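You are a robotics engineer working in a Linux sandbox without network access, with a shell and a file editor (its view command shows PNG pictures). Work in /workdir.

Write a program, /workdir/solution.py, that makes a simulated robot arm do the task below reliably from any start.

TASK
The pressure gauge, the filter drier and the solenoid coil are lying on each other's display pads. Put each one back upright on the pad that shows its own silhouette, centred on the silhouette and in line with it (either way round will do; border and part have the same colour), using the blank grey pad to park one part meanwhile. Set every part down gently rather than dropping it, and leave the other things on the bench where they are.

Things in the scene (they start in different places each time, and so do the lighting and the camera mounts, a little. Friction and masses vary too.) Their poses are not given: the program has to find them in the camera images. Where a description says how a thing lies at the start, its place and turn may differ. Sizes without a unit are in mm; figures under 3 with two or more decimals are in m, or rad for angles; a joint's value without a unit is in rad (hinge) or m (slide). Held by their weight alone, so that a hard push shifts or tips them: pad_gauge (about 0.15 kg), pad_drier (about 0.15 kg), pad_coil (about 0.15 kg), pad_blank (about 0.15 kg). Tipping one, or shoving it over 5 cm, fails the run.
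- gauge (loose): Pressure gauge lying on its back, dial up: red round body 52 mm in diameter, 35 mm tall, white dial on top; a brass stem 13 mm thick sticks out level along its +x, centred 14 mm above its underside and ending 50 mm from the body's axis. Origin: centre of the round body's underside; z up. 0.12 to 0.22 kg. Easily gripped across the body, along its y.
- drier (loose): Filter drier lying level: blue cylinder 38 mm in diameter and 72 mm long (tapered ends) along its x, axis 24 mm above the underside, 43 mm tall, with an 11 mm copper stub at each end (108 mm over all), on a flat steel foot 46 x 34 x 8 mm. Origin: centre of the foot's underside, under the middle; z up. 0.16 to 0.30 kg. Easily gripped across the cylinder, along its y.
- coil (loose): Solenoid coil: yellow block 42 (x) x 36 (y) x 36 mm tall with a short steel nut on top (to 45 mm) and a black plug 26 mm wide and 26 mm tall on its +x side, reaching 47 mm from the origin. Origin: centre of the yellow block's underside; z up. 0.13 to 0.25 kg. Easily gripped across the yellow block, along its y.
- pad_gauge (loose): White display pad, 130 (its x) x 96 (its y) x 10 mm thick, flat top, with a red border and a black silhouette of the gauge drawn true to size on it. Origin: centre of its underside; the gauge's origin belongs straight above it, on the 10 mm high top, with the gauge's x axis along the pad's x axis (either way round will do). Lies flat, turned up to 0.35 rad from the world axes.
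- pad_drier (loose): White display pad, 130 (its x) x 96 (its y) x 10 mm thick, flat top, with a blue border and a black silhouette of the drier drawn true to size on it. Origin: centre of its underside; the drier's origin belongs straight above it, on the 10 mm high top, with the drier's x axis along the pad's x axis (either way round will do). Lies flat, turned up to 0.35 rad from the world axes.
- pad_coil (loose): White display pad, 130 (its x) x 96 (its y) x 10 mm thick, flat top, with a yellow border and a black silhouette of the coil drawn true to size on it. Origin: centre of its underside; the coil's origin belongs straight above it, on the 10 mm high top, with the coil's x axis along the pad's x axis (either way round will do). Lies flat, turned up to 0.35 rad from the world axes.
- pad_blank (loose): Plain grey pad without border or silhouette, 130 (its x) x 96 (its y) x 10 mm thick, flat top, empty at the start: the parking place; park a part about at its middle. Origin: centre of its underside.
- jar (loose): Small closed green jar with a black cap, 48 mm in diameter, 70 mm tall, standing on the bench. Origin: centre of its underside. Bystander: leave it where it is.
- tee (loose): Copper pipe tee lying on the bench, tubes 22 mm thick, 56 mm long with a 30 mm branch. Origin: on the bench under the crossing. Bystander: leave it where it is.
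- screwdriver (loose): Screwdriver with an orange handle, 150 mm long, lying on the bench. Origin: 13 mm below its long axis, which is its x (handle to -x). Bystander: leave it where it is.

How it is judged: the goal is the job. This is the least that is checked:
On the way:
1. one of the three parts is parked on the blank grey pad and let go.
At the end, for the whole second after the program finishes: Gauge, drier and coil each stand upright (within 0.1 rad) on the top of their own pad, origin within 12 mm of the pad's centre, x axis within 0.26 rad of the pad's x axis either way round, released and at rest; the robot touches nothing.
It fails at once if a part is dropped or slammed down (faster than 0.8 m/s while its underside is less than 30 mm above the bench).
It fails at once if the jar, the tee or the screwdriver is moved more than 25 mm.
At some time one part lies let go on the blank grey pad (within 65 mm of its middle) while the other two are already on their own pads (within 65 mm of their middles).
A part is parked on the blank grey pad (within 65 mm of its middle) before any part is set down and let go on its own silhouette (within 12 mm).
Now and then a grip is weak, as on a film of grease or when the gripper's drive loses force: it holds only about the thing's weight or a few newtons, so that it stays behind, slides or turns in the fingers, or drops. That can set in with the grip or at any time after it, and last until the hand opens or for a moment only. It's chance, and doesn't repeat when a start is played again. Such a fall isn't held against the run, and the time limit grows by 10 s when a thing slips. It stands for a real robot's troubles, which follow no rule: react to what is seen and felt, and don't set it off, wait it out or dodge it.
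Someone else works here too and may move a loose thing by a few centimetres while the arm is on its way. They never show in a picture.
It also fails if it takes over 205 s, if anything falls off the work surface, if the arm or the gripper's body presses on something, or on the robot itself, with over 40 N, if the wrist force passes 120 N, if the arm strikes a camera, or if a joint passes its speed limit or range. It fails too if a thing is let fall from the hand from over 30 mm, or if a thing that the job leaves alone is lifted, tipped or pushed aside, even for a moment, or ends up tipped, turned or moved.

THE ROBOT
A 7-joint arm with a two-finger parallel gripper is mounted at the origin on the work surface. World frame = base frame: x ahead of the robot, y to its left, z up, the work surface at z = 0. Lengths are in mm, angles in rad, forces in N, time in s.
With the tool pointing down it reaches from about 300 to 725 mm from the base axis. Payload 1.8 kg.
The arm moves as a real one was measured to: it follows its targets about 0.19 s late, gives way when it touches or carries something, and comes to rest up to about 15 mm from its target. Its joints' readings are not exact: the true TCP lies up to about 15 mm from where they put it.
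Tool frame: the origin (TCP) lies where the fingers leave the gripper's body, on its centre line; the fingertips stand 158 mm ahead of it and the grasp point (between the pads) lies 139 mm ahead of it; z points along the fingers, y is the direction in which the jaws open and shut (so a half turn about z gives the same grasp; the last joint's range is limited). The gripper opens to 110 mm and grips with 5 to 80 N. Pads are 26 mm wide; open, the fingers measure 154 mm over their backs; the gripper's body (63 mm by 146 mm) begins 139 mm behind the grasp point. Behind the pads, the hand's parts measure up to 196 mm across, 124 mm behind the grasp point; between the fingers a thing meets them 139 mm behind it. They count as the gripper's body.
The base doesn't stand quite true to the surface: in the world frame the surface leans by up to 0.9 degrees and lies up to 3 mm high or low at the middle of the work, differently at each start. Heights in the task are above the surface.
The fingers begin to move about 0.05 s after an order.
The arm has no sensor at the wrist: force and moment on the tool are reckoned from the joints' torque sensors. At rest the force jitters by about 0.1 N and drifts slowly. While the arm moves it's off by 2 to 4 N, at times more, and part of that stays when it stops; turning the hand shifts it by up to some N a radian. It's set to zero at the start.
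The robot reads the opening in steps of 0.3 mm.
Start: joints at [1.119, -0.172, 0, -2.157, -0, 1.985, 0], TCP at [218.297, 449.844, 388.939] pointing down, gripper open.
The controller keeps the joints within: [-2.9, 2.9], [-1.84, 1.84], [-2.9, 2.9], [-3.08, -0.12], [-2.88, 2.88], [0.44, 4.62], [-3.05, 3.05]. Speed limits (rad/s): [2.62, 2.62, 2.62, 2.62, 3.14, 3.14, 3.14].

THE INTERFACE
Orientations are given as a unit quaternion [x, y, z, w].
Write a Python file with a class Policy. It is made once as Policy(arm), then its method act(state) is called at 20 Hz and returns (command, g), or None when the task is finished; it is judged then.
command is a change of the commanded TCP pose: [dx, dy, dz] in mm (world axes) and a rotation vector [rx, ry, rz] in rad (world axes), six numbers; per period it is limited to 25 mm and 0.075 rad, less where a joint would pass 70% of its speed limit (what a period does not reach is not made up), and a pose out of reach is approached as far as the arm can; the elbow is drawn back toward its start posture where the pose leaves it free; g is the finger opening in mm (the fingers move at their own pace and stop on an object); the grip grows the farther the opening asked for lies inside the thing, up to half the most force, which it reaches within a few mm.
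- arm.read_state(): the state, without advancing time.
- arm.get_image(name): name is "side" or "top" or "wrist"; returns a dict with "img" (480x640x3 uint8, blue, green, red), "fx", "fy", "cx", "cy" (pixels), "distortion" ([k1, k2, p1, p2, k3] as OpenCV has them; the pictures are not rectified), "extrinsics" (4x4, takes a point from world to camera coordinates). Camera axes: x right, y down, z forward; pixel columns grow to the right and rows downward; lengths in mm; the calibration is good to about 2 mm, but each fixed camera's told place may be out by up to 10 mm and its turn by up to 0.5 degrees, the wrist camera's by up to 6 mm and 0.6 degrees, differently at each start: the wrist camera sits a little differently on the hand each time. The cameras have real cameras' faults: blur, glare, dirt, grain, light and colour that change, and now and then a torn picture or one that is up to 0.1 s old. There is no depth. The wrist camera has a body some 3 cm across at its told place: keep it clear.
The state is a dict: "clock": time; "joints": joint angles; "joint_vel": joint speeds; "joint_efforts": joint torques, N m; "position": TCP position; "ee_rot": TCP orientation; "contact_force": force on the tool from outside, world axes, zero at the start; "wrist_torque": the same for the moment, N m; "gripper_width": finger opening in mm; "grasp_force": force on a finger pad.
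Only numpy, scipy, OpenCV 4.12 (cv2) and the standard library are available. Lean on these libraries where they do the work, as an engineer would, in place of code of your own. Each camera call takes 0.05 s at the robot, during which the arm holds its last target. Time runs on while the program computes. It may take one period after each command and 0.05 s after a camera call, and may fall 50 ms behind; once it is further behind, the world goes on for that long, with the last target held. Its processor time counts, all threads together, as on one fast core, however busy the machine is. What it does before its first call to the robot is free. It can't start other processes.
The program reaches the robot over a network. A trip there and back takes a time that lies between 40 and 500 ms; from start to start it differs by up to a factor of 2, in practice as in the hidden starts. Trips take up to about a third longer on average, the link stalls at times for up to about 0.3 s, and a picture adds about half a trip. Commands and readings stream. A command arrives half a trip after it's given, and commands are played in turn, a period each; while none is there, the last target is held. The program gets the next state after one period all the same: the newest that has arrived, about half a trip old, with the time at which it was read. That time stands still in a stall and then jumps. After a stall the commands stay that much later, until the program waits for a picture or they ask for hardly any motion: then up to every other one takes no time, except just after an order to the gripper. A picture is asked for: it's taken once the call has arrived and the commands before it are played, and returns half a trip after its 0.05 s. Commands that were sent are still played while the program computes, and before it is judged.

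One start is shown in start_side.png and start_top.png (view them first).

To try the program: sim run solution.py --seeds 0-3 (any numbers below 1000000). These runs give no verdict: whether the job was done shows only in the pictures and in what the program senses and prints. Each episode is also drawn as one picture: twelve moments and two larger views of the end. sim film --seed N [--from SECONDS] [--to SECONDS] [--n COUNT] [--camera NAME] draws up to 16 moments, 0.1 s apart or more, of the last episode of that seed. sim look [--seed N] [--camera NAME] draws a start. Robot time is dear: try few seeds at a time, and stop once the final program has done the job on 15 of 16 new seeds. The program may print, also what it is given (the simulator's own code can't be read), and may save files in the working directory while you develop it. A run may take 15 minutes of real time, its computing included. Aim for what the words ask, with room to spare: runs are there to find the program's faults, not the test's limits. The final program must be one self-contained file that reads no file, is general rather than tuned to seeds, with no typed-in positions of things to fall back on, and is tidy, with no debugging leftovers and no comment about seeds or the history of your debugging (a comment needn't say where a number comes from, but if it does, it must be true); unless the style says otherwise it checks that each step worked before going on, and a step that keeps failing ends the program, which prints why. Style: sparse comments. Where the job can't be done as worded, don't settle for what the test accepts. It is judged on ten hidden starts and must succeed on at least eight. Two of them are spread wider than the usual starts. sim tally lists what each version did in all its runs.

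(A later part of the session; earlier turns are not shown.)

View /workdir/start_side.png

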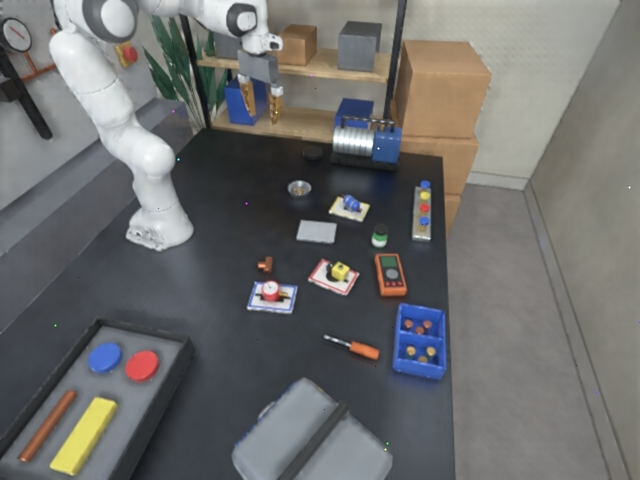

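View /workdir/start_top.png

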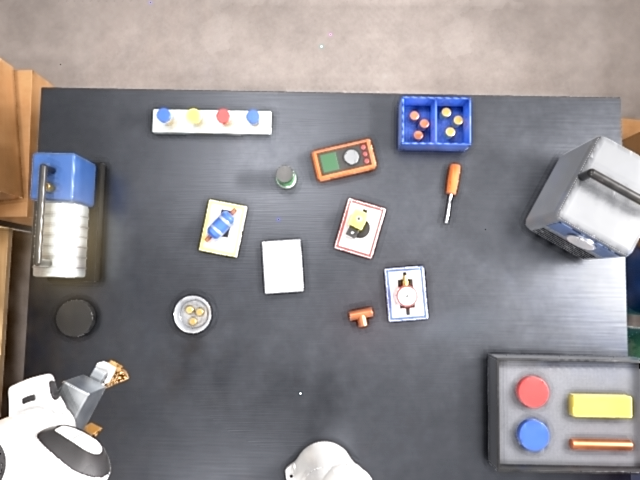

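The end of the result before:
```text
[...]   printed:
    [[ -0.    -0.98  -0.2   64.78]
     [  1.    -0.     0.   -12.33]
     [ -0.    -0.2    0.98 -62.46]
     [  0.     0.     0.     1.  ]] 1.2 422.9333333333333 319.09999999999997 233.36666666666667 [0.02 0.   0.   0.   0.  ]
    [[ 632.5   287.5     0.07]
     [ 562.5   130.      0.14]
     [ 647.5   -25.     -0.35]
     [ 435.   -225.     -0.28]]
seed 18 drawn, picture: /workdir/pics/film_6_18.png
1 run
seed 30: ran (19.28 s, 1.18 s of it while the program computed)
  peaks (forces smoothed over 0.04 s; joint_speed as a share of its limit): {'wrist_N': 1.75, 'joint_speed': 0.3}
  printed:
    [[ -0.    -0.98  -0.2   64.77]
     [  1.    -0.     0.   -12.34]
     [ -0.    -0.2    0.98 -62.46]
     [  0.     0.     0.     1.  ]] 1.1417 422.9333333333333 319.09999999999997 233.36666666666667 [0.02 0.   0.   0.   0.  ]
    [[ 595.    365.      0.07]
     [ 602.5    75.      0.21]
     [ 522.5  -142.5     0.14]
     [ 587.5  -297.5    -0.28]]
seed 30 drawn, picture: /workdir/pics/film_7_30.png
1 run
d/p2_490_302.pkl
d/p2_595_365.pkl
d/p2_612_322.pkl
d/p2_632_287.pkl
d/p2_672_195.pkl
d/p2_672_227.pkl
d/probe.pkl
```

```bash
cd /workdir; python3 -c "
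import cv2,numpy as np,pickle,glob
rows=[]
for f in sorted(glob.glob('d/p2_*')):
    log,sh=pickle.load(open(f,'rb'))
    im=[s[1]['img'] for s in sh[3:]]
    rows.append(np.hstack([cv2.resize(im[i][:400,80:560],None,fx=1,fy=1) for i in (0,3,4,7)]))
cv2.imwrite('m.png',np.vstack(rows))"
```

View /workdir/m.png

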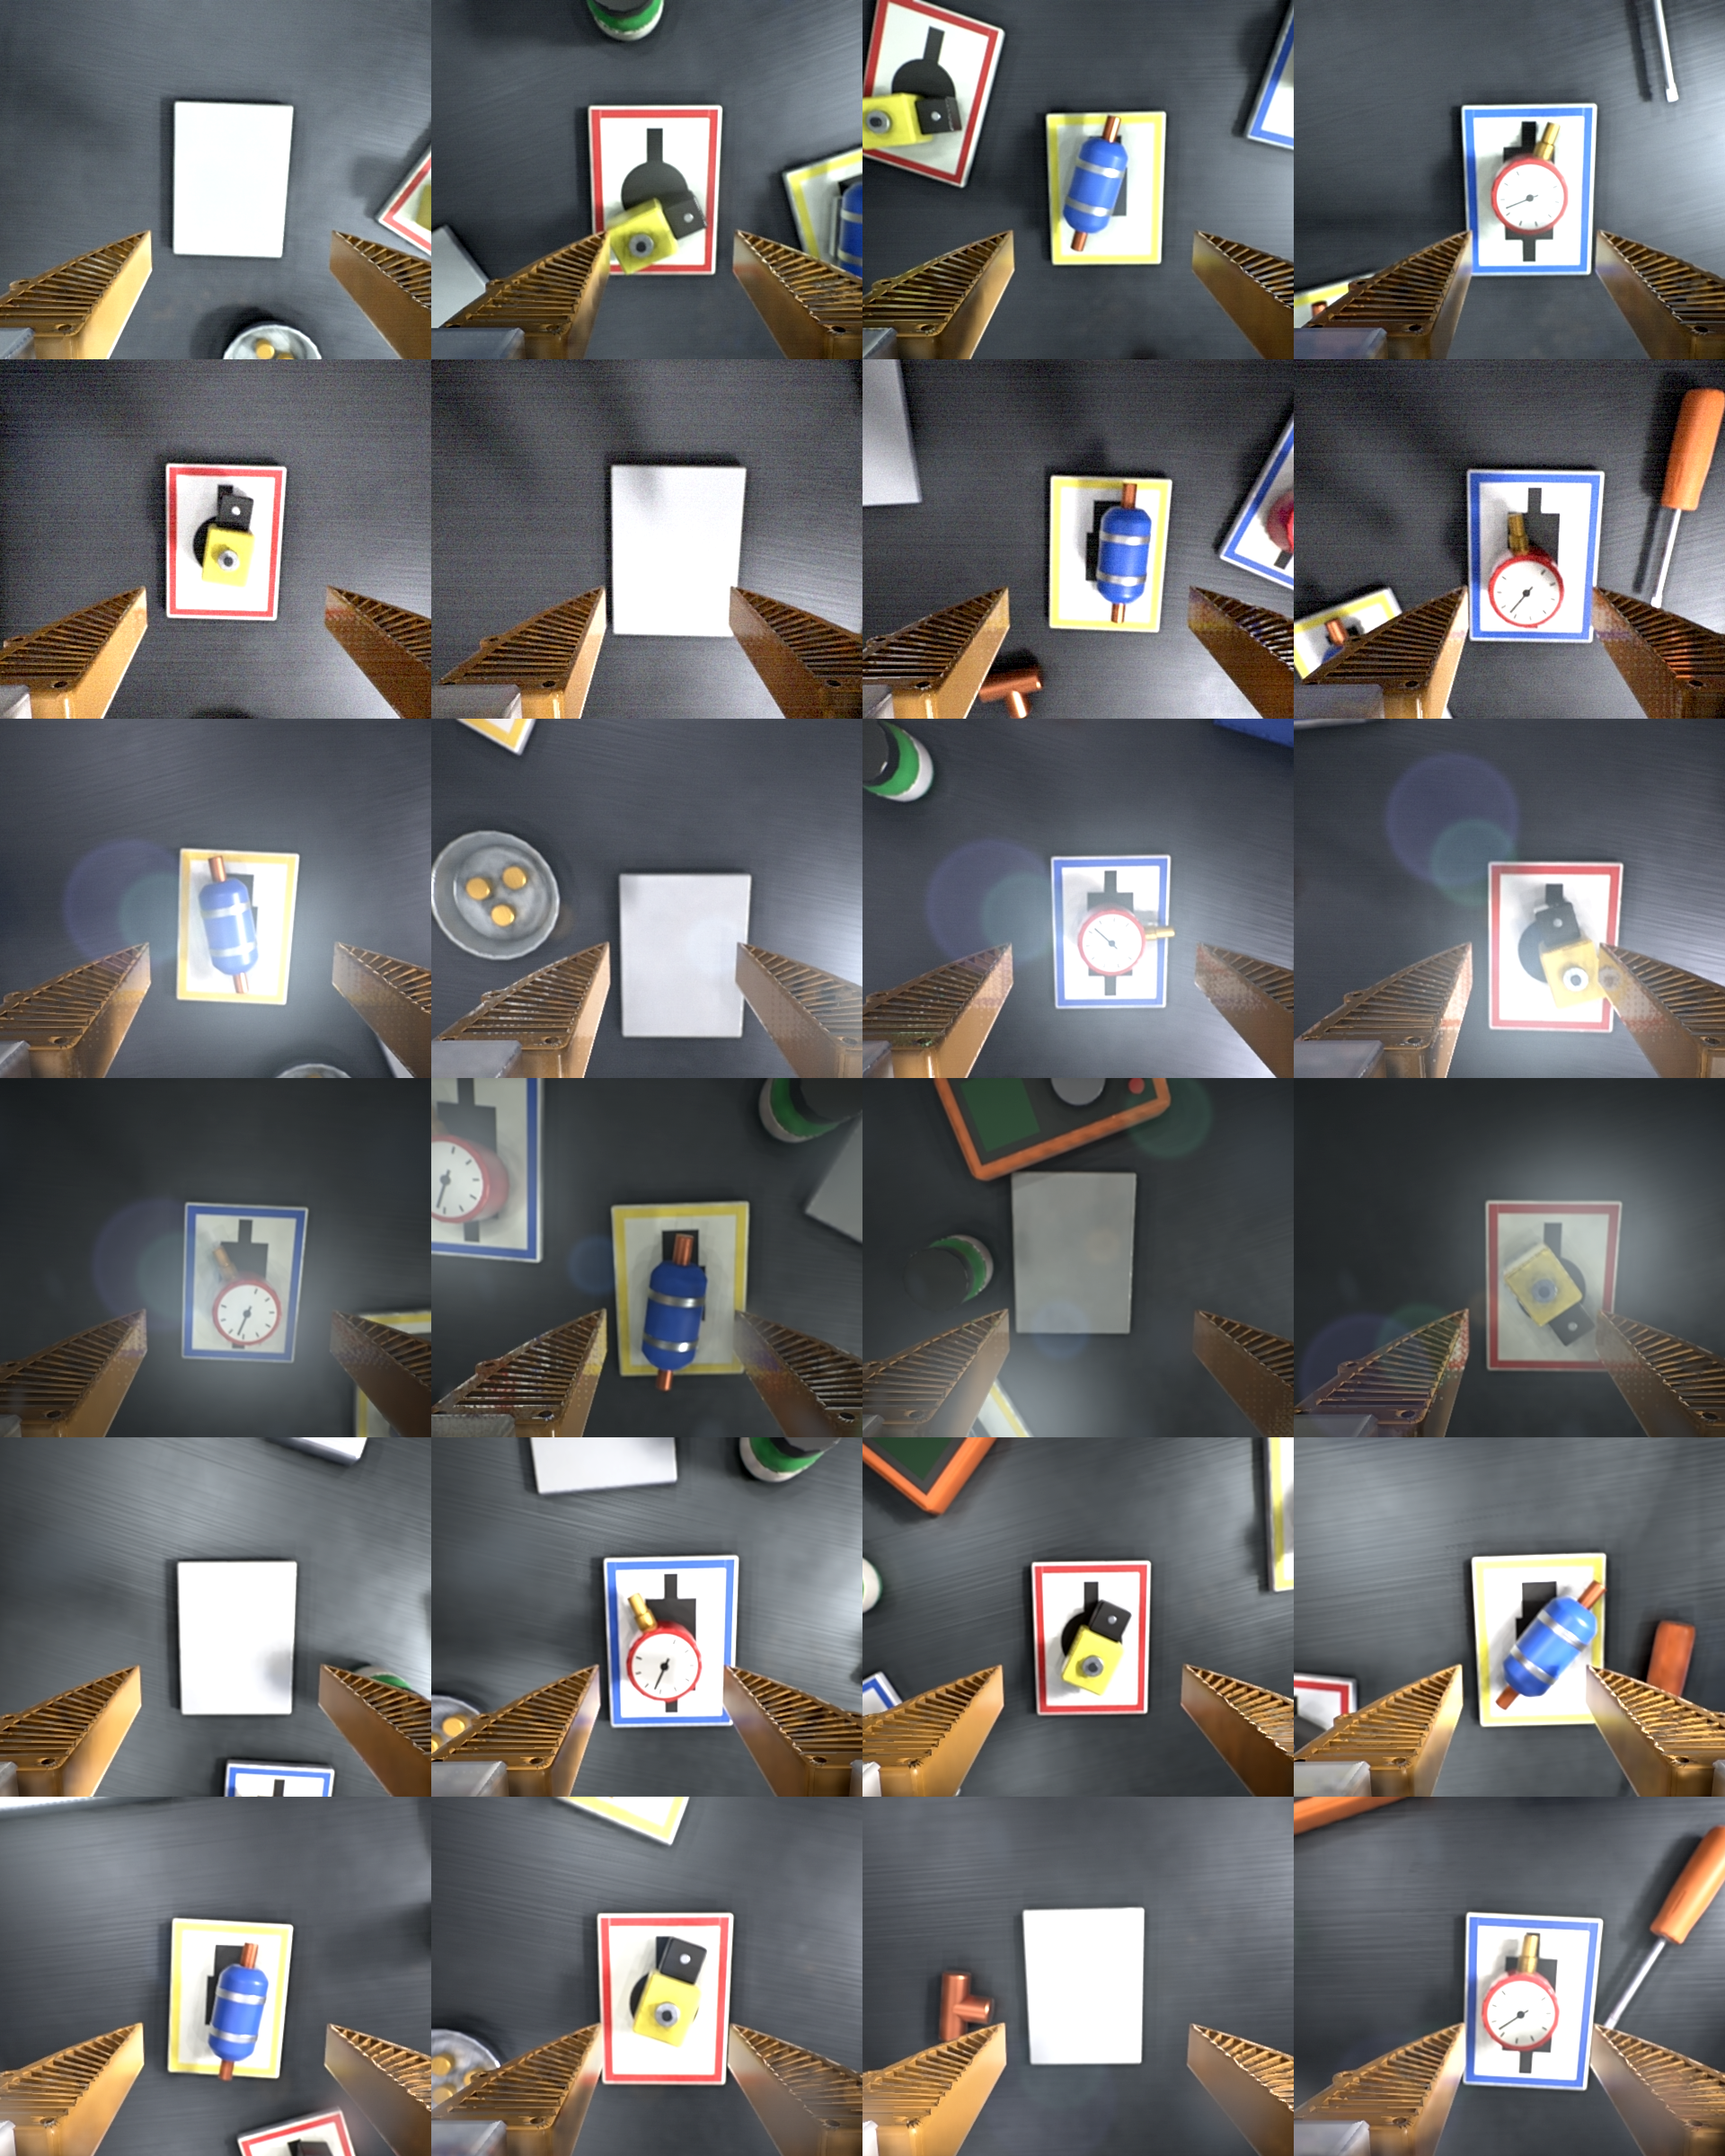

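```bash
cd /workdir; cat > vis.py <<'E'
"""Put the gauge, the drier and the coil back on their own display pads.

Lengths are in mm. Poses are 4x4 matrices in the frame that the joint readings give;
whatever is to be touched is measured with the wrist camera from close by, so that the
readings' error cancels.
"""
from dataclasses import dataclass
from itertools import permutations, product

import cv2
import numpy as np
from scipy.optimize import least_squares, minimize
from scipy.spatial.transform import Rotation

cv2.setNumThreads(1)

PAD_HALF = np.array([65.0, 48.0])
PAD_THICK = 10.0
TIP = 158.0
FINGER_HALF = 13.0


def pose(xyz=(0, 0, 0), yaw=0.0, pitch=0.0, roll=0.0):
    T = np.eye(4)
    T[:3, :3] = Rotation.from_euler("ZYX", (yaw, pitch, roll)).as_matrix()
    T[:3, 3] = xyz
    return T


def apply(T, points):
    return points @ T[:3, :3].T + T[:3, 3]


def yaw_of(T):
    return np.arctan2(T[1, 0], T[0, 0])


def wrap(angle, period=2 * np.pi):
    return (angle + period / 2) % period - period / 2


def box(xs, ys, zs):
    return np.array(list(product(xs, ys, zs)), float)


def rings_z(*rings):
    a = np.linspace(0, 2 * np.pi, 28, endpoint=False)
    return np.vstack([np.c_[r * np.cos(a), r * np.sin(a), np.full_like(a, z)] for z, r in rings])


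def rings_x(height, *rings):
    return rings_z(*rings)[:, [2, 0, 1]] + (0, 0, height)


@dataclass
class Model:
    """A convex coloured body and its attachments: (points, colour, plane parting it from the body)."""
    colour: str
    width: float
    height: float
    body: np.ndarray
    attachments: list


MODELS = {
    "gauge": Model("red", 52, 35, rings_z((0, 26), (35, 26)), [
        (rings_x(14, (26, 6.5), (50, 6)), "brass", (1, 0, 0, -26)),
        (rings_z((35, 23)), "plain", (0, 0, 1, -35))]),
    "drier": Model("blue", 38, 43, rings_x(24, (-36, 11), (-29, 19), (29, 19), (36, 11)), [
        (box((-23, 23), (-17, 17), (0, 8)), "steel", (0, 0, -1, 8)),
        (rings_x(24, (36, 5.5), (54, 5.5)), "copper", (1, 0, 0, -36)),
        (rings_x(24, (-36, 5.5), (-54, 5.5)), "copper", (-1, 0, 0, -36))]),
    "coil": Model("yellow", 36, 45, box((-21, 21), (-18, 18), (0, 36)), [
        (box((21, 47), (-13, 13), (5, 31)), "dark", (1, 0, 0, -21)),
        (rings_z((36, 9), (45, 8)), "plain", (0, 0, 1, -36))]),
}


def chroma(img, colour):
    b, g, r = np.moveaxis(img.astype(np.float32), -1, 0)
    if colour == "red":
        return r - g - np.abs(g - b)
    if colour == "blue":
        return b - r - 0.5 * np.maximum(r - g, 0)
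    if colour == "copper":
        return r - b
    return np.minimum(r, g) - b


class View:
    """A picture with its camera model and a mask of the pixels that the hand hides."""

    def __init__(self, shot):
        self.img = cv2.GaussianBlur(shot["img"], (0, 0), 0.8)
        self.extrinsics = np.array(shot["extrinsics"], float)
        self.focal = np.array([shot["fx"], shot["fy"]])
        self.centre = np.array([shot["cx"], shot["cy"]])
        self.k1, self.k2 = shot["distortion"][:2]
        self.hidden = np.zeros(self.img.shape[:2], np.uint8)

    @property
    def eye(self):
        return -self.extrinsics[:3, :3].T @ self.extrinsics[:3, 3]

    def project(self, points):
        q = apply(self.extrinsics, points)
        n = q[..., :2] / np.maximum(q[..., 2:], 1.0)
        r2 = np.minimum((n * n).sum(-1, keepdims=True), 2.0)
        return n * (1 + self.k1 * r2 + self.k2 * r2 * r2) * self.focal + self.centre

    def hide(self, points, margin):
        hull = cv2.convexHull(np.round(self.project(points)).astype(np.int32))
        cv2.fillConvexPoly(self.hidden, hull, 1)
        cv2.polylines(self.hidden, [hull], True, 1, 2 * margin)

    def hide_hand(self, tool, opening):
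        for side in (-1, 1):
            inner = side * opening / 2
            span = (-FINGER_HALF, FINGER_HALF)
            finger = np.vstack([box(span, (inner, inner + 2 * side), (TIP,)),
                                box(span, (inner, inner + 34 * side), (30,))])
            self.hide(apply(tool, finger), 4)
        self.hide(apply(tool, box((0, 33), (-90, 90), (2,))), 4)

    def is_clear(self, pixels):
        return sample(self.hidden, pixels, cv2.INTER_NEAREST, outside=1) == 0


def sample(img, pixels, mode=cv2.INTER_LINEAR, outside=0):
    return cv2.remap(img, pixels.astype(np.float32), None, mode, borderValue=outside)


def fit_edges(view, signal, outline, start, spread, reaches):
    """Fit outline(params) -> (edge points, points just inside) to inward rises of the signal.

    Returns the parameters and, per point, whether it is in sight and whether it lies on an edge.
    """
    params = start = np.array(start, float)
    for reach in reaches:
        edge, inside = map(view.project, outline(params))
        normal = inside - edge
        normal /= np.linalg.norm(normal, axis=1, keepdims=True)
        steps = np.arange(-reach, reach + 0.01, 0.25)
        pixels = edge[:, None] + steps[None, :, None] * normal[:, None]
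        rise = sample(signal, pixels + normal[:, None], cv2.INTER_CUBIC) \
            - sample(signal, pixels - normal[:, None], cv2.INTER_CUBIC)
        seen = view.is_clear(pixels).all(1)
        if seen.sum() < 12:
            return params, seen, np.zeros_like(seen)
        found = edge + steps[rise.argmax(1), None] * normal
        used = seen & (rise.max(1) >= max(0.25 * np.percentile(rise.max(1)[seen], 75), 2))

        def gaps(p):
            return ((view.project(outline(p)[0]) - found) * normal).sum(1)

        params = least_squares(lambda p: np.r_[gaps(p)[used], (p - start) / spread], params,
                               loss="cauchy", f_scale=reach / 5, x_scale=spread, max_nfev=15).x
    return params, seen, used & (np.abs(gaps(params)) < 1.2)


def fit_mount(view, tool, opening):
    """The shift of the hand, in its own axes, that puts the fingers where the picture shows them."""
    edge, inside = [], []
    for side in (-1, 1):
        y = side * opening / 2
        for back in np.linspace(4, 60, 15):
            edge.append((FINGER_HALF, y + side * (1.0 + 0.2 * back), TIP - back))
            inside.append(np.add(edge[-1], (-1, 0, 0)))
            edge.append((-FINGER_HALF, y, TIP - back))
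            inside.append(np.add(edge[-1], (1, 0, 0)))
        for x in np.linspace(-9, 9, 15):
            edge.append((x, y, TIP))
            inside.append((x, y + side, TIP))
    edge, inside = np.array(edge), np.array(inside)

    def outline(shift):
        return across(apply(tool, edge + shift), apply(tool, inside + shift))

    def across(a, b):
        return a, b

    shift, _, on_edge = fit_edges(view, chroma(view.img, "copper"), outline, np.zeros(3), 6.0, (20, 10, 5, 4))
    return shift, on_edge.mean()


def pad_outline(T, inset=0.0):
    """Points round a pad's top: 24 on each side."""
    along = np.linspace(-0.88, 0.88, 24)
    sides = [np.c_[along, np.full_like(along, s)][:, ::order] for order in (-1, 1) for s in (-1, 1)]
    unit = np.vstack(sides)
    xy = unit * PAD_HALF - inset * np.trunc(unit)
    return apply(T, np.c_[xy, np.zeros(len(xy))])


def pad_candidates(view, xs, ys, z, yaws, count):
    """The best places on a grid for a bright pad-sized rectangle, as (score, pose)."""
    step = xs[1] - xs[0]
    X, Y = np.meshgrid(xs, ys, indexing="ij")
    pixels = view.project(np.dstack([X, Y, np.full_like(X, z)]))
    flat = cv2.GaussianBlur(sample(view.img, pixels).max(2).astype(np.float32), (0, 0), 1.0)
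    clear = cv2.erode(view.is_clear(pixels).astype(np.float32), np.ones((3, 3)))
    slope = np.dstack(np.gradient(flat)) * clear[..., None]
    size = np.linalg.norm(slope, axis=2)
    slope /= (size + np.percentile(size, 92) + 0.3)[..., None]
    scores = []
    for yaw in yaws:
        T, total = pose(yaw=yaw), 0
        half = int(np.hypot(*PAD_HALF) / step) + 2
        cells = np.round(pad_outline(T)[:, :2] / step).astype(int) + half
        for axis, sides in enumerate(cells.reshape(2, 2, -1, 2)):
            kernel = np.zeros((2 * half + 1,) * 2, np.float32)
            for sign, side in zip((1, -1), sides):
                np.add.at(kernel, tuple(side.T), sign / len(cells))
            total = total + cv2.filter2D(slope @ T[:2, axis].astype(np.float32), -1, kernel,
                                         borderType=cv2.BORDER_CONSTANT)
        scores.append(total)
    best, best_yaw = np.max(scores, 0), yaws[np.argmax(scores, 0)]
    found = []
    for _ in range(count):
        i = np.unravel_index(best.argmax(), best.shape)
        found.append((best[i], pose((X[i], Y[i], z), best_yaw[i])))
        best[np.hypot(X - X[i], Y - Y[i]) < 85] = -1
    return found


def fit_pad(view, guess, z_spread=15.0):
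    """The pose of the top of the pad near the guess, or None."""
    x, y, z = guess[:3, 3]
    grid = np.arange(-140, 141, 2.5)
    _, T = pad_candidates(view, x + grid, y + grid, z, yaw_of(guess) + np.arange(-0.42, 0.43, 0.07), 1)[0]

    def outline(p):
        return [pad_outline(pose(p[:3], p[3]), inset) for inset in (0, 1)]

    p, seen, on_edge = fit_edges(view, view.img.max(2).astype(np.float32), outline,
                                 np.r_[T[:3, 3], yaw_of(T)], np.array([30, 30, z_spread, 0.3]), (10, 5, 3))
    per_side = on_edge.reshape(4, -1).sum(1)
    if on_edge.sum() < 0.6 * seen.sum() or per_side[:2].max() < 6 or np.sort(per_side)[1] < 4:
        return None
    return pose(p[:3], p[3])


def border_colours(view, pad):
    """How much more of each part's colour the pad's border has than its field."""
    rings = view.project(np.stack([pad_outline(pad, inset) for inset in (5, 13)]))
    clear = view.is_clear(rings).all(0)
    colours = sample(view.img, rings)[:, clear]
    return {name: float(np.median(-np.diff(chroma(colours, m.colour), axis=0))) for name, m in MODELS.items()}


class PartMatcher:
    """Scores poses of a part by drawing it over colour maps of a window of the picture."""

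    def __init__(self, view, model, guess, reach):
        self.view, self.model = view, model
        span = (-reach - 60, reach + 60)
        corners = view.project(guess[:3, 3] + box(span, span, (20,)))
        size = view.img.shape[1::-1]
        self.corner = np.clip(corners.min(0), 0, np.subtract(size, 8)).astype(int)
        far = np.clip(corners.max(0), self.corner + 8, size).astype(int)
        window = np.s_[self.corner[1]:far[1], self.corner[0]:far[0]]
        img, clear = view.img[window], view.hidden[window] == 0
        self.clear = clear.astype(np.float32)

        def vote(values, full):
            return (2 * np.clip(values / full, 0, 1) - 1).astype(np.float32) * self.clear

        def tint(colour):
            values = chroma(img, colour)
            return (values - np.median(values)) * self.clear

        own = tint(model.colour)
        full = max(0.6 * np.percentile(own, 99), 14)
        self.maps = {model.colour: vote(own, full)}
        grey = img.max(2).astype(np.float32)
        for _, colour, _ in model.attachments:
            if colour in ("brass", "copper"):
                self.maps[colour] = vote(tint(colour), 0.5 * full)
            elif colour == "dark":
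                dark, bright = np.percentile(grey, (10, 95))
                self.maps[colour] = 0.5 * vote(bright - grey, 0.8 * (bright - dark) + 1)
            elif colour == "plain":
                self.maps[colour] = -0.3 * self.maps[model.colour]
        self.labels = {colour: i + 1 for i, colour in enumerate(self.maps)}

    def draw(self, T):
        eye = np.r_[(self.view.eye - T[:3, 3]) @ T[:3, :3], 1]
        layers = [(0, self.model.body, self.model.colour)]
        layers += [(np.sign(eye @ plane), points, colour) for points, colour, plane in self.model.attachments]
        canvas = np.zeros(self.clear.shape, np.uint8)
        for _, points, colour in sorted(layers, key=lambda layer: layer[0]):
            pixels = np.round(16 * (self.view.project(apply(T, points)) - self.corner)).astype(np.int32)
            cv2.fillConvexPoly(canvas, cv2.convexHull(pixels), self.labels.get(colour, 0), shift=4)
        return canvas

    def score(self, T):
        canvas = self.draw(T)
        x, y, w, h = cv2.boundingRect(canvas)
        cut = np.s_[y:y + h, x:x + w]
        return sum(float(m[cut][canvas[cut] == self.labels[c]].sum()) for c, m in self.maps.items())

    def quality(self, T):
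        """The share of the part's colour, as drawn and in sight, that is there in the picture."""
        body = self.draw(T) == self.labels[self.model.colour]
        if self.clear[body].sum() < 0.4 * body.sum() + 50:
            return 0.0
        return float((self.maps[self.model.colour][body] > 0).sum() / self.clear[body].sum())

    def slide(self, T):
        """Shift a pose level to where its drawing matches best in the window."""
        canvas = self.draw(T)[::3, ::3]
        x, y, w, h = cv2.boundingRect(canvas)
        if w == 0:
            return -np.inf, T
        cut = canvas[y:y + h, x:x + w]
        match = sum(cv2.matchTemplate(np.ascontiguousarray(m[::3, ::3]), np.float32(cut == self.labels[c]),
                                      cv2.TM_CCORR) for c, m in self.maps.items())
        _, best, _, at = cv2.minMaxLoc(match)
        pixels = self.view.project(apply(T, np.array([0, 0, 25.0])) + np.eye(3, k=-1))
        shift = np.linalg.solve((pixels[1:] - pixels[0]).T, 3.0 * np.subtract(at, (x, y)))
        return best, pose((*shift, 0)) @ T

    def refine(self, place, steps):
        """Maximise the score of place(params), starting from zeros; steps are the first trial moves."""
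        steps = np.array(steps, float)
        simplex = np.eye(len(steps) + 1, len(steps), k=-1)
        best = minimize(lambda p: -self.score(place(p * steps)), simplex[0], method="Nelder-Mead",
                        options=dict(initial_simplex=simplex, xatol=0.06, fatol=np.inf, maxfev=40 * len(steps)))
        return -best.fun, place(best.x * steps)


def fit_part(view, name, guess, reach=50.0):
    """The pose and match quality of a part standing at the guess's height, within reach of it."""
    matcher = PartMatcher(view, MODELS[name], guess, reach)
    turns = [matcher.slide(pose(guess[:3, 3], yaw)) for yaw in np.arange(24) * np.pi / 12]
    scores = np.array([s for s, _ in turns])
    peaks = np.flatnonzero((scores >= np.roll(scores, 1)) & (scores >= np.roll(scores, -1)))
    fits = []
    for i in peaks[np.argsort(-scores[peaks])][:3]:
        T = turns[i][1]
        fits.append(matcher.refine(lambda p: T @ pose((p[0], p[1], 0), p[2]), (3, 3, 0.12)))
    _, T = max(fits, key=lambda fit: fit[0])
    return T, matcher.quality(T)
E
cat > t_vis.py <<'E'
from vis import *
import pickle,glob,time
np.set_printoptions(precision=2,suppress=True,linewidth=160)
def overlay(v,T,name,im):
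    m=MODELS[name]
    for p in [m.body]+[a[0] for a in m.attachments]:
        cv2.polylines(im,[cv2.convexHull(np.round(v.project(apply(T,p))*32).astype('i4'))],True,(0,255,0),1,cv2.LINE_AA,4)
if __name__=='__main__':
  tiles=[];ft=[]
  for f in sorted(glob.glob('d/p2_*')):
    log,sh=pickle.load(open(f,'rb'))
    t=time.time()
    print(f,[round(float(s),2) for s,_ in pad_candidates(View(sh[0][1]),np.arange(200,840,2.5),np.arange(-600,600,2.5),10,np.arange(-.63,.64,.07),6)],time.time()-t)
    st=log[0][0]; tool=np.eye(4); tool[:3,:3]=Rotation.from_quat(st['ee_rot']).as_matrix(); tool[:3,3]=st['position']
    v=View(sh[2][1]); mount=v.extrinsics@tool
    shift,q=fit_mount(v,tool,st['gripper_width']); print(' mount',shift,q)
    v.hide_hand(tool@pose(shift),110); im=sh[2][1]['img'].copy(); cv2.drawContours(im,cv2.findContours(v.hidden,0,1)[0],-1,(0,255,0),1); ft.append(im[200:])
    for n,s,p,st in sh[3:]:
        v=View(s); tool=np.linalg.inv(v.extrinsics)@mount
        sf,q=fit_mount(v,tool,st['gripper_width'])
        v.extrinsics=mount@pose(shift)@np.linalg.inv(tool); v.hide_hand(tool,st['gripper_width'])
        t=time.time(); P=fit_pad(v,pose((p[0],p[1],10),p[2])); t1=time.time()-t
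        if P is None: print('  none'); continue
        bc=border_colours(v,P); t=time.time()
        fits={k:fit_part(v,k,P,30) for k in MODELS}; t2=(time.time()-t)/3
        k=max(fits,key=lambda k:fits[k][1]); T=fits[k][0]
        print('  ',sf,round(q,2),'pad',P[:3,3],round(yaw_of(P),3),np.array(list(bc.values())),np.array([x[1] for x in fits.values()]),k,(np.linalg.inv(P)@T)[:2,3],round(yaw_of(T),2),round(t1,2),round(t2,2))
        if fits[k][1]>.3:
            im=cv2.resize(s['img'],None,fx=2,fy=2); overlay(v,T,k,im)
            for x in v.project(pad_outline(P)): cv2.circle(im,tuple(np.round(x*2+.5).astype(int)),1,(255,0,255),-1)
            c=(v.project(P[:3,3])*2).astype(int); tiles.append(im[c[1]-200:c[1]+200,c[0]-160:c[0]+160])
  while len(tiles)%6: tiles.append(tiles[0]*0)
  cv2.imwrite('m.png',np.vstack([np.hstack(tiles[i:i+6]) for i in range(0,len(tiles),6)]))
  cv2.imwrite('f.png',np.vstack([np.hstack(ft[i:i+2]) for i in (0,2,4)]))
E
python3 t_vis.py
```

```text
d/p2_490_302.pkl [0.66, 0.61, 0.57, 0.37, 0.27, 0.25] 1.2128865718841553
 mount [-2.99  3.46  3.15] 0.5666666666666667
   [-2.47  3.7   4.24] 0.52 pad [509.71 301.66   8.45] 0.192 [0. 0. 0.] [0.62 0.   1.  ] coil [ 42.42 -18.57] -1.37 0.25 0.08
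   [ -0.34  -0.79 -13.9 ] 0.46 pad [509.02 302.22   8.08] 0.193 [0. 0. 0.] [0.74 0.   1.  ] coil [ 42.9 -17.8] -1.35 0.25 0.09
   [-4.24  3.35  3.02] 0.49 pad [552.06 102.58  10.91] -0.339 [ 135.  -200.5    0. ] [0.32 0.   0.97] coil [-26.53  10.01] -1.4 0.25 0.08
   [ -0.18  -0.65 -13.39] 0.43 pad [551.71 103.35  10.5 ] -0.335 [ 139. -208.    1.] [0.35 0.   0.97] coil [-26.82  10.01] -1.43 0.25 0.08
   [-4.88  3.34  2.86] 0.52 pad [468.45 -45.76  10.36] -0.001 [-107. -113.  113.] [0.62 0.79 0.43] drier [9.34 9.82] 2.86 0.24 0.07
   [-11.56   6.33  56.33] 0.47 pad [468.25 -44.68   9.9 ] -0.001 [-109. -117.  117.] [0.59 0.77 0.52] drier [9.5  9.88] -0.29 0.26 0.06
   [-5.71  3.18  2.1 ] 0.5 pad [ 560.19 -223.69   13.64] -0.267 [-153.5  155.  -155. ] [0.93 0.   0.98] coil [ 6.23 13.65] 1.31 0.25 0.08
   [-4.86  1.59 20.63] 0.4 pad [ 560.12 -222.84   12.74] -0.27 [-153.  156. -156.] [0.94 0.   0.97] coil [ 7.75 13.  ] 1.31 0.25 0.09
d/p2_595_365.pkl [0.74, 0.71, 0.71, 0.69, 0.28, 0.23] 1.2370169162750244
 mount [-3.55  0.36  3.06] 0.6444444444444445
   [-3.49  0.76  4.19] 0.56 pad [618.93 368.91  12.54] 0.056 [ 133.   -201.75   -2.5 ] [0.39 0.   0.92] coil [-4.58 -1.79] -0.04 0.25 0.07
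   [-0.01 -1.62 -5.64] 0.36 pad [618.02 368.85  11.65] 0.057 [ 133.5 -203.    -2. ] [0.39 0.62 0.9 ] coil [-4.75 -1.86] -0.05 0.26 0.08
   [-3.02  0.57  3.56] 0.62 pad [621.18  71.52  10.28] 0.179 [0. 0. 0.] [0.   0.41 0.  ] drier [-70.08 -73.24] 1.2 0.25 0.08
   [-1.28 -0.76 -2.73] 0.38 pad [620.74  71.99  10.43] 0.175 [0. 0. 0.] [0.01 0.   0.  ] gauge [-65.68  34.73] 0.16 0.26 0.08
   [-3.13  0.39  3.45] 0.56 pad [ 539.15 -149.14   12.73] 0.09 [-102. -106.  105.] [0.18 0.75 0.37] drier [  6.46 -10.2 ] 0.06 0.26 0.06
   [-3.2   0.63  8.52] 0.5 pad [ 538.77 -148.49   12.65] 0.091 [ -94.5 -112.   108.5] [0.17 0.74 0.41] drier [  6.52 -10.52] 0.06 0.25 0.07
   [-3.5   0.7   4.39] 0.6 pad [ 598.98 -306.42   15.89] -0.282 [-140.   140.  -139.5] [0.85 0.   0.  ] gauge [-14.12   6.29] -0.12 0.26 0.08
   [-5.19  2.16 10.56] 0.44 pad [ 598.35 -306.17   14.8 ] -0.283 [-138.  140. -138.] [0.84 0.   0.  ] gauge [-14.52   6.84] -0.11 0.26 0.09
d/p2_612_322.pkl [0.68, 0.65, 0.65, 0.53, 0.35, 0.34] 1.248525619506836
 mount [-0.01  3.51 -1.05] 0.5555555555555556
   [-0.62  3.5  -1.46] 0.58 pad [611.39 318.01   9.23] -0.314 [-52.   -70.75  57.5 ] [0.66 0.72 0.4 ] drier [6.91 6.6 ] -0.08 0.25 0.07
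   [-4.32  3.64 48.41] 0.42 pad [610.69 318.51   9.3 ] -0.313 [-51.   -83.75  63.5 ] [0.69 0.77 0.  ] drier [7.11 6.05] 3.08 0.26 0.08
   [-0.47  3.46 -1.32] 0.63 pad [413.11 150.96   9.83] 0.191 [0. 0. 0.] [0.66 0.5  0.49] gauge [-60.7  -18.67] 0.1 0.24 0.08
   [-0.96  3.69 -1.11] 0.51 pad [412.31 151.66  10.78] 0.192 [0. 0. 0.] [0.   0.89 0.  ] drier [  37.63 -103.64] 2.91 0.25 0.09
   [-0.89  3.45 -1.35] 0.59 pad [ 627.66 -157.57   13.91] 0.285 [-86.5  86.5 -86.5] [0.7  0.   0.94] coil [-4.09 -9.27] -1.49 0.25 0.07
   [-5.95  1.08 24.18] 0.41 pad [ 627.05 -156.89   13.38] 0.284 [-86.  86. -85.] [0.85 0.   0.86] coil [-20.74  -3.66] -1.29 0.25 0.08
   [-0.45  3.44 -1.41] 0.59 pad [ 437.   -358.93   16.13] 0.185 [ 63.  -90.5  -7. ] [0.43 0.99 0.94] drier [79.22 60.38] 2.5 0.25 0.07
   [ 1.39  3.64 -2.81] 0.37 pad [ 436.79 -358.13   15.82] 0.187 [ 61.5  -95.25  -7.  ] [0.38 1.   0.93] drier [80.65 61.71] -0.76 0.25 0.08
d/p2_632_287.pkl [0.71, 0.7, 0.66, 0.64, 0.34, 0.29] 1.2707464694976807
 mount [-5.64  1.71 -3.72] 0.6444444444444445
   [-4.64  1.7  -4.24] 0.58 pad [642.21 278.03  15.71] 0.04 [-50.   62.  -60.5] [0.81 0.15 0.  ] gauge [-14.59  -2.98] -0.58 0.25 0.08
   [-5.43  5.54 12.07] 0.41 pad [641.68 278.44  15.79] 0.041 [ -79.  106. -105.] [0.87 0.   0.82] gauge [-13.37  -2.21] 0.56 0.26 0.08
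   [-4.8   1.76 -3.56] 0.59 pad [569.52 121.04  13.33] 0.15 [-50.  -86.5  72. ] [0.22 0.79 0.49] drier [-9.12  6.79] 0.0 0.25 0.07
   [-1.4   2.28 -5.61] 0.3 pad [569.16 121.75  13.49] 0.152 [-52. -89.  74.] [0.23 0.79 0.48] drier [-9.22  6.69] 0.0 0.25 0.07
   [-4.82  1.76 -3.8 ] 0.59 pad [683.97 -24.07  14.68] -0.34 [0. 0. 0.] [0.63 0.7  0.5 ] drier [-70.56  20.13] 1.78 0.25 0.07
   [  0.77  -1.95 -18.41] 0.4 pad [683.34 -23.5   14.1 ] -0.34 [ 0. -1.  1.] [0.27 0.   0.  ] gauge [47.43 30.34] 0.78 0.25 0.1
   [-4.65  1.68 -4.26] 0.57 pad [ 437.79 -242.91   11.32] -0.305 [ 49. -49.  -3.] [0.38 0.   0.94] coil [8.65 8.51] -2.79 0.25 0.08
   [-4.41  1.73 -3.2 ] 0.4 pad [ 437.77 -242.12   11.06] -0.304 [ 54.  -58.5  -3. ] [0.42 0.   0.96] coil [9.12 8.61] -2.8 0.25 0.08
d/p2_672_195.pkl [0.73, 0.7, 0.7, 0.66, 0.3, 0.23] 2.100111246109009
 mount [-3.68 -3.29  3.79] 0.7444444444444445
   [-3.71 -3.13  4.47] 0.58 pad [683.4  187.63  14.83] 0.297 [0. 0. 0.] [0.68 0.   1.  ] coil [ 43.37 -21.67] 0.26 0.25 0.08
   [-4.39 -2.94  5.19] 0.57 pad [682.91 187.86  14.59] 0.299 [0. 0. 0.] [0.55 0.   0.  ] gauge [-55.43  36.7 ] -0.24 0.24 0.07
   [-3.5  -3.33  3.32] 0.57 pad [522.55 101.22  17.23] 0.235 [-146.   147.  -145.5] [0.86 0.   1.  ] coil [ 9.83 12.83] 1.79 0.25 0.07
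   [-7.1   2.04 28.44] 0.37 pad [521.99 101.73  16.8 ] 0.236 [-147.  149. -147.] [0.84 0.   0.49] gauge [-6.29  6.72] 0.66 0.24 0.08
   [-4.33 -3.25  3.88] 0.61 pad [ 574.96 -116.95   15.85] -0.249 [ 151.5 -228.    -2. ] [0.38 0.   0.93] coil [-11.01   1.22] -0.65 0.25 0.07
   [-8.29 -1.64 49.13] 0.42 pad [ 574.63 -116.56   15.35] -0.249 [ 156. -235.   -2.] [0.37 0.   0.92] coil [-10.92   0.94] -0.62 0.24 0.08
   [-4.25 -2.82  5.3 ] 0.62 pad [ 631.66 -329.32   15.77] -0.118 [-61.  -64.5  64.5] [0.21 0.76 0.9 ] coil [ -6.31 -95.68] 1.22 0.24 0.07
   [  3.96  -3.32 -30.88] 0.17 pad [ 631.46 -328.74   14.72] -0.118 [-70. -74.  74.] [0.23 0.76 0.  ] drier [ 2.77 -4.05] 2.33 0.24 0.08
d/p2_672_227.pkl [0.75, 0.74, 0.7, 0.67, 0.29, 0.27] 1.7112233638763428
 mount [-0.51 -0.67 -0.39] 0.5666666666666667
   [-1.25 -0.24  0.61] 0.47 pad [677.74 226.41  14.7 ] -0.184 [-85.5 -88.   87. ] [0.66 0.74 0.43] drier [-4.02 -6.92] 2.83 0.25 0.07
   [-6.83 -3.25 46.93] 0.4 pad [677.19 226.93  13.52] -0.183 [-86. -93.  91.] [0.56 0.73 0.  ] drier [-4.42 -7.34] -0.31 0.26 0.08
   [-2.2  -0.76 -0.91] 0.56 pad [496.61 173.21  15.04] 0.19 [ 117.   -176.25   -4.  ] [0.38 0.   0.94] coil [ 2.53 -0.05] -0.09 0.25 0.09
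   [-6.75  0.59 46.81] 0.42 pad [496.07 173.94  14.53] 0.19 [ 144.  -217.    -2.5] [0.37 0.   0.93] coil [2.45 0.23] -0.11 0.25 0.08
   [-1.35 -0.49  0.03] 0.52 pad [ 431.05 -166.81   12.87] -0.066 [0. 0. 0.] [0.97 0.   0.82] gauge [-34.06 101.27] -0.14 0.24 0.08
   [-3.36 -0.56  0.28] 0.54 pad [ 431.   -165.83   12.23] -0.065 [0. 0. 0.] [0.65 0.   0.65] coil [-20.89  84.22] -0.37 0.25 0.09
   [-1.05 -0.34  0.53] 0.57 pad [ 653.77 -191.59   15.73] -0.103 [-122.   125.  -123.5] [0.86 0.   0.46] gauge [1.13 7.97] -0.22 0.25 0.07
   [-2.34 -0.92  9.54] 0.42 pad [ 653.49 -190.85   14.89] -0.103 [-128.5  132.  -129. ] [0.84 0.   0.  ] gauge [1.55 7.96] -0.21 0.25 0.08
```

View /workdir/f.png

View /workdir/m.png

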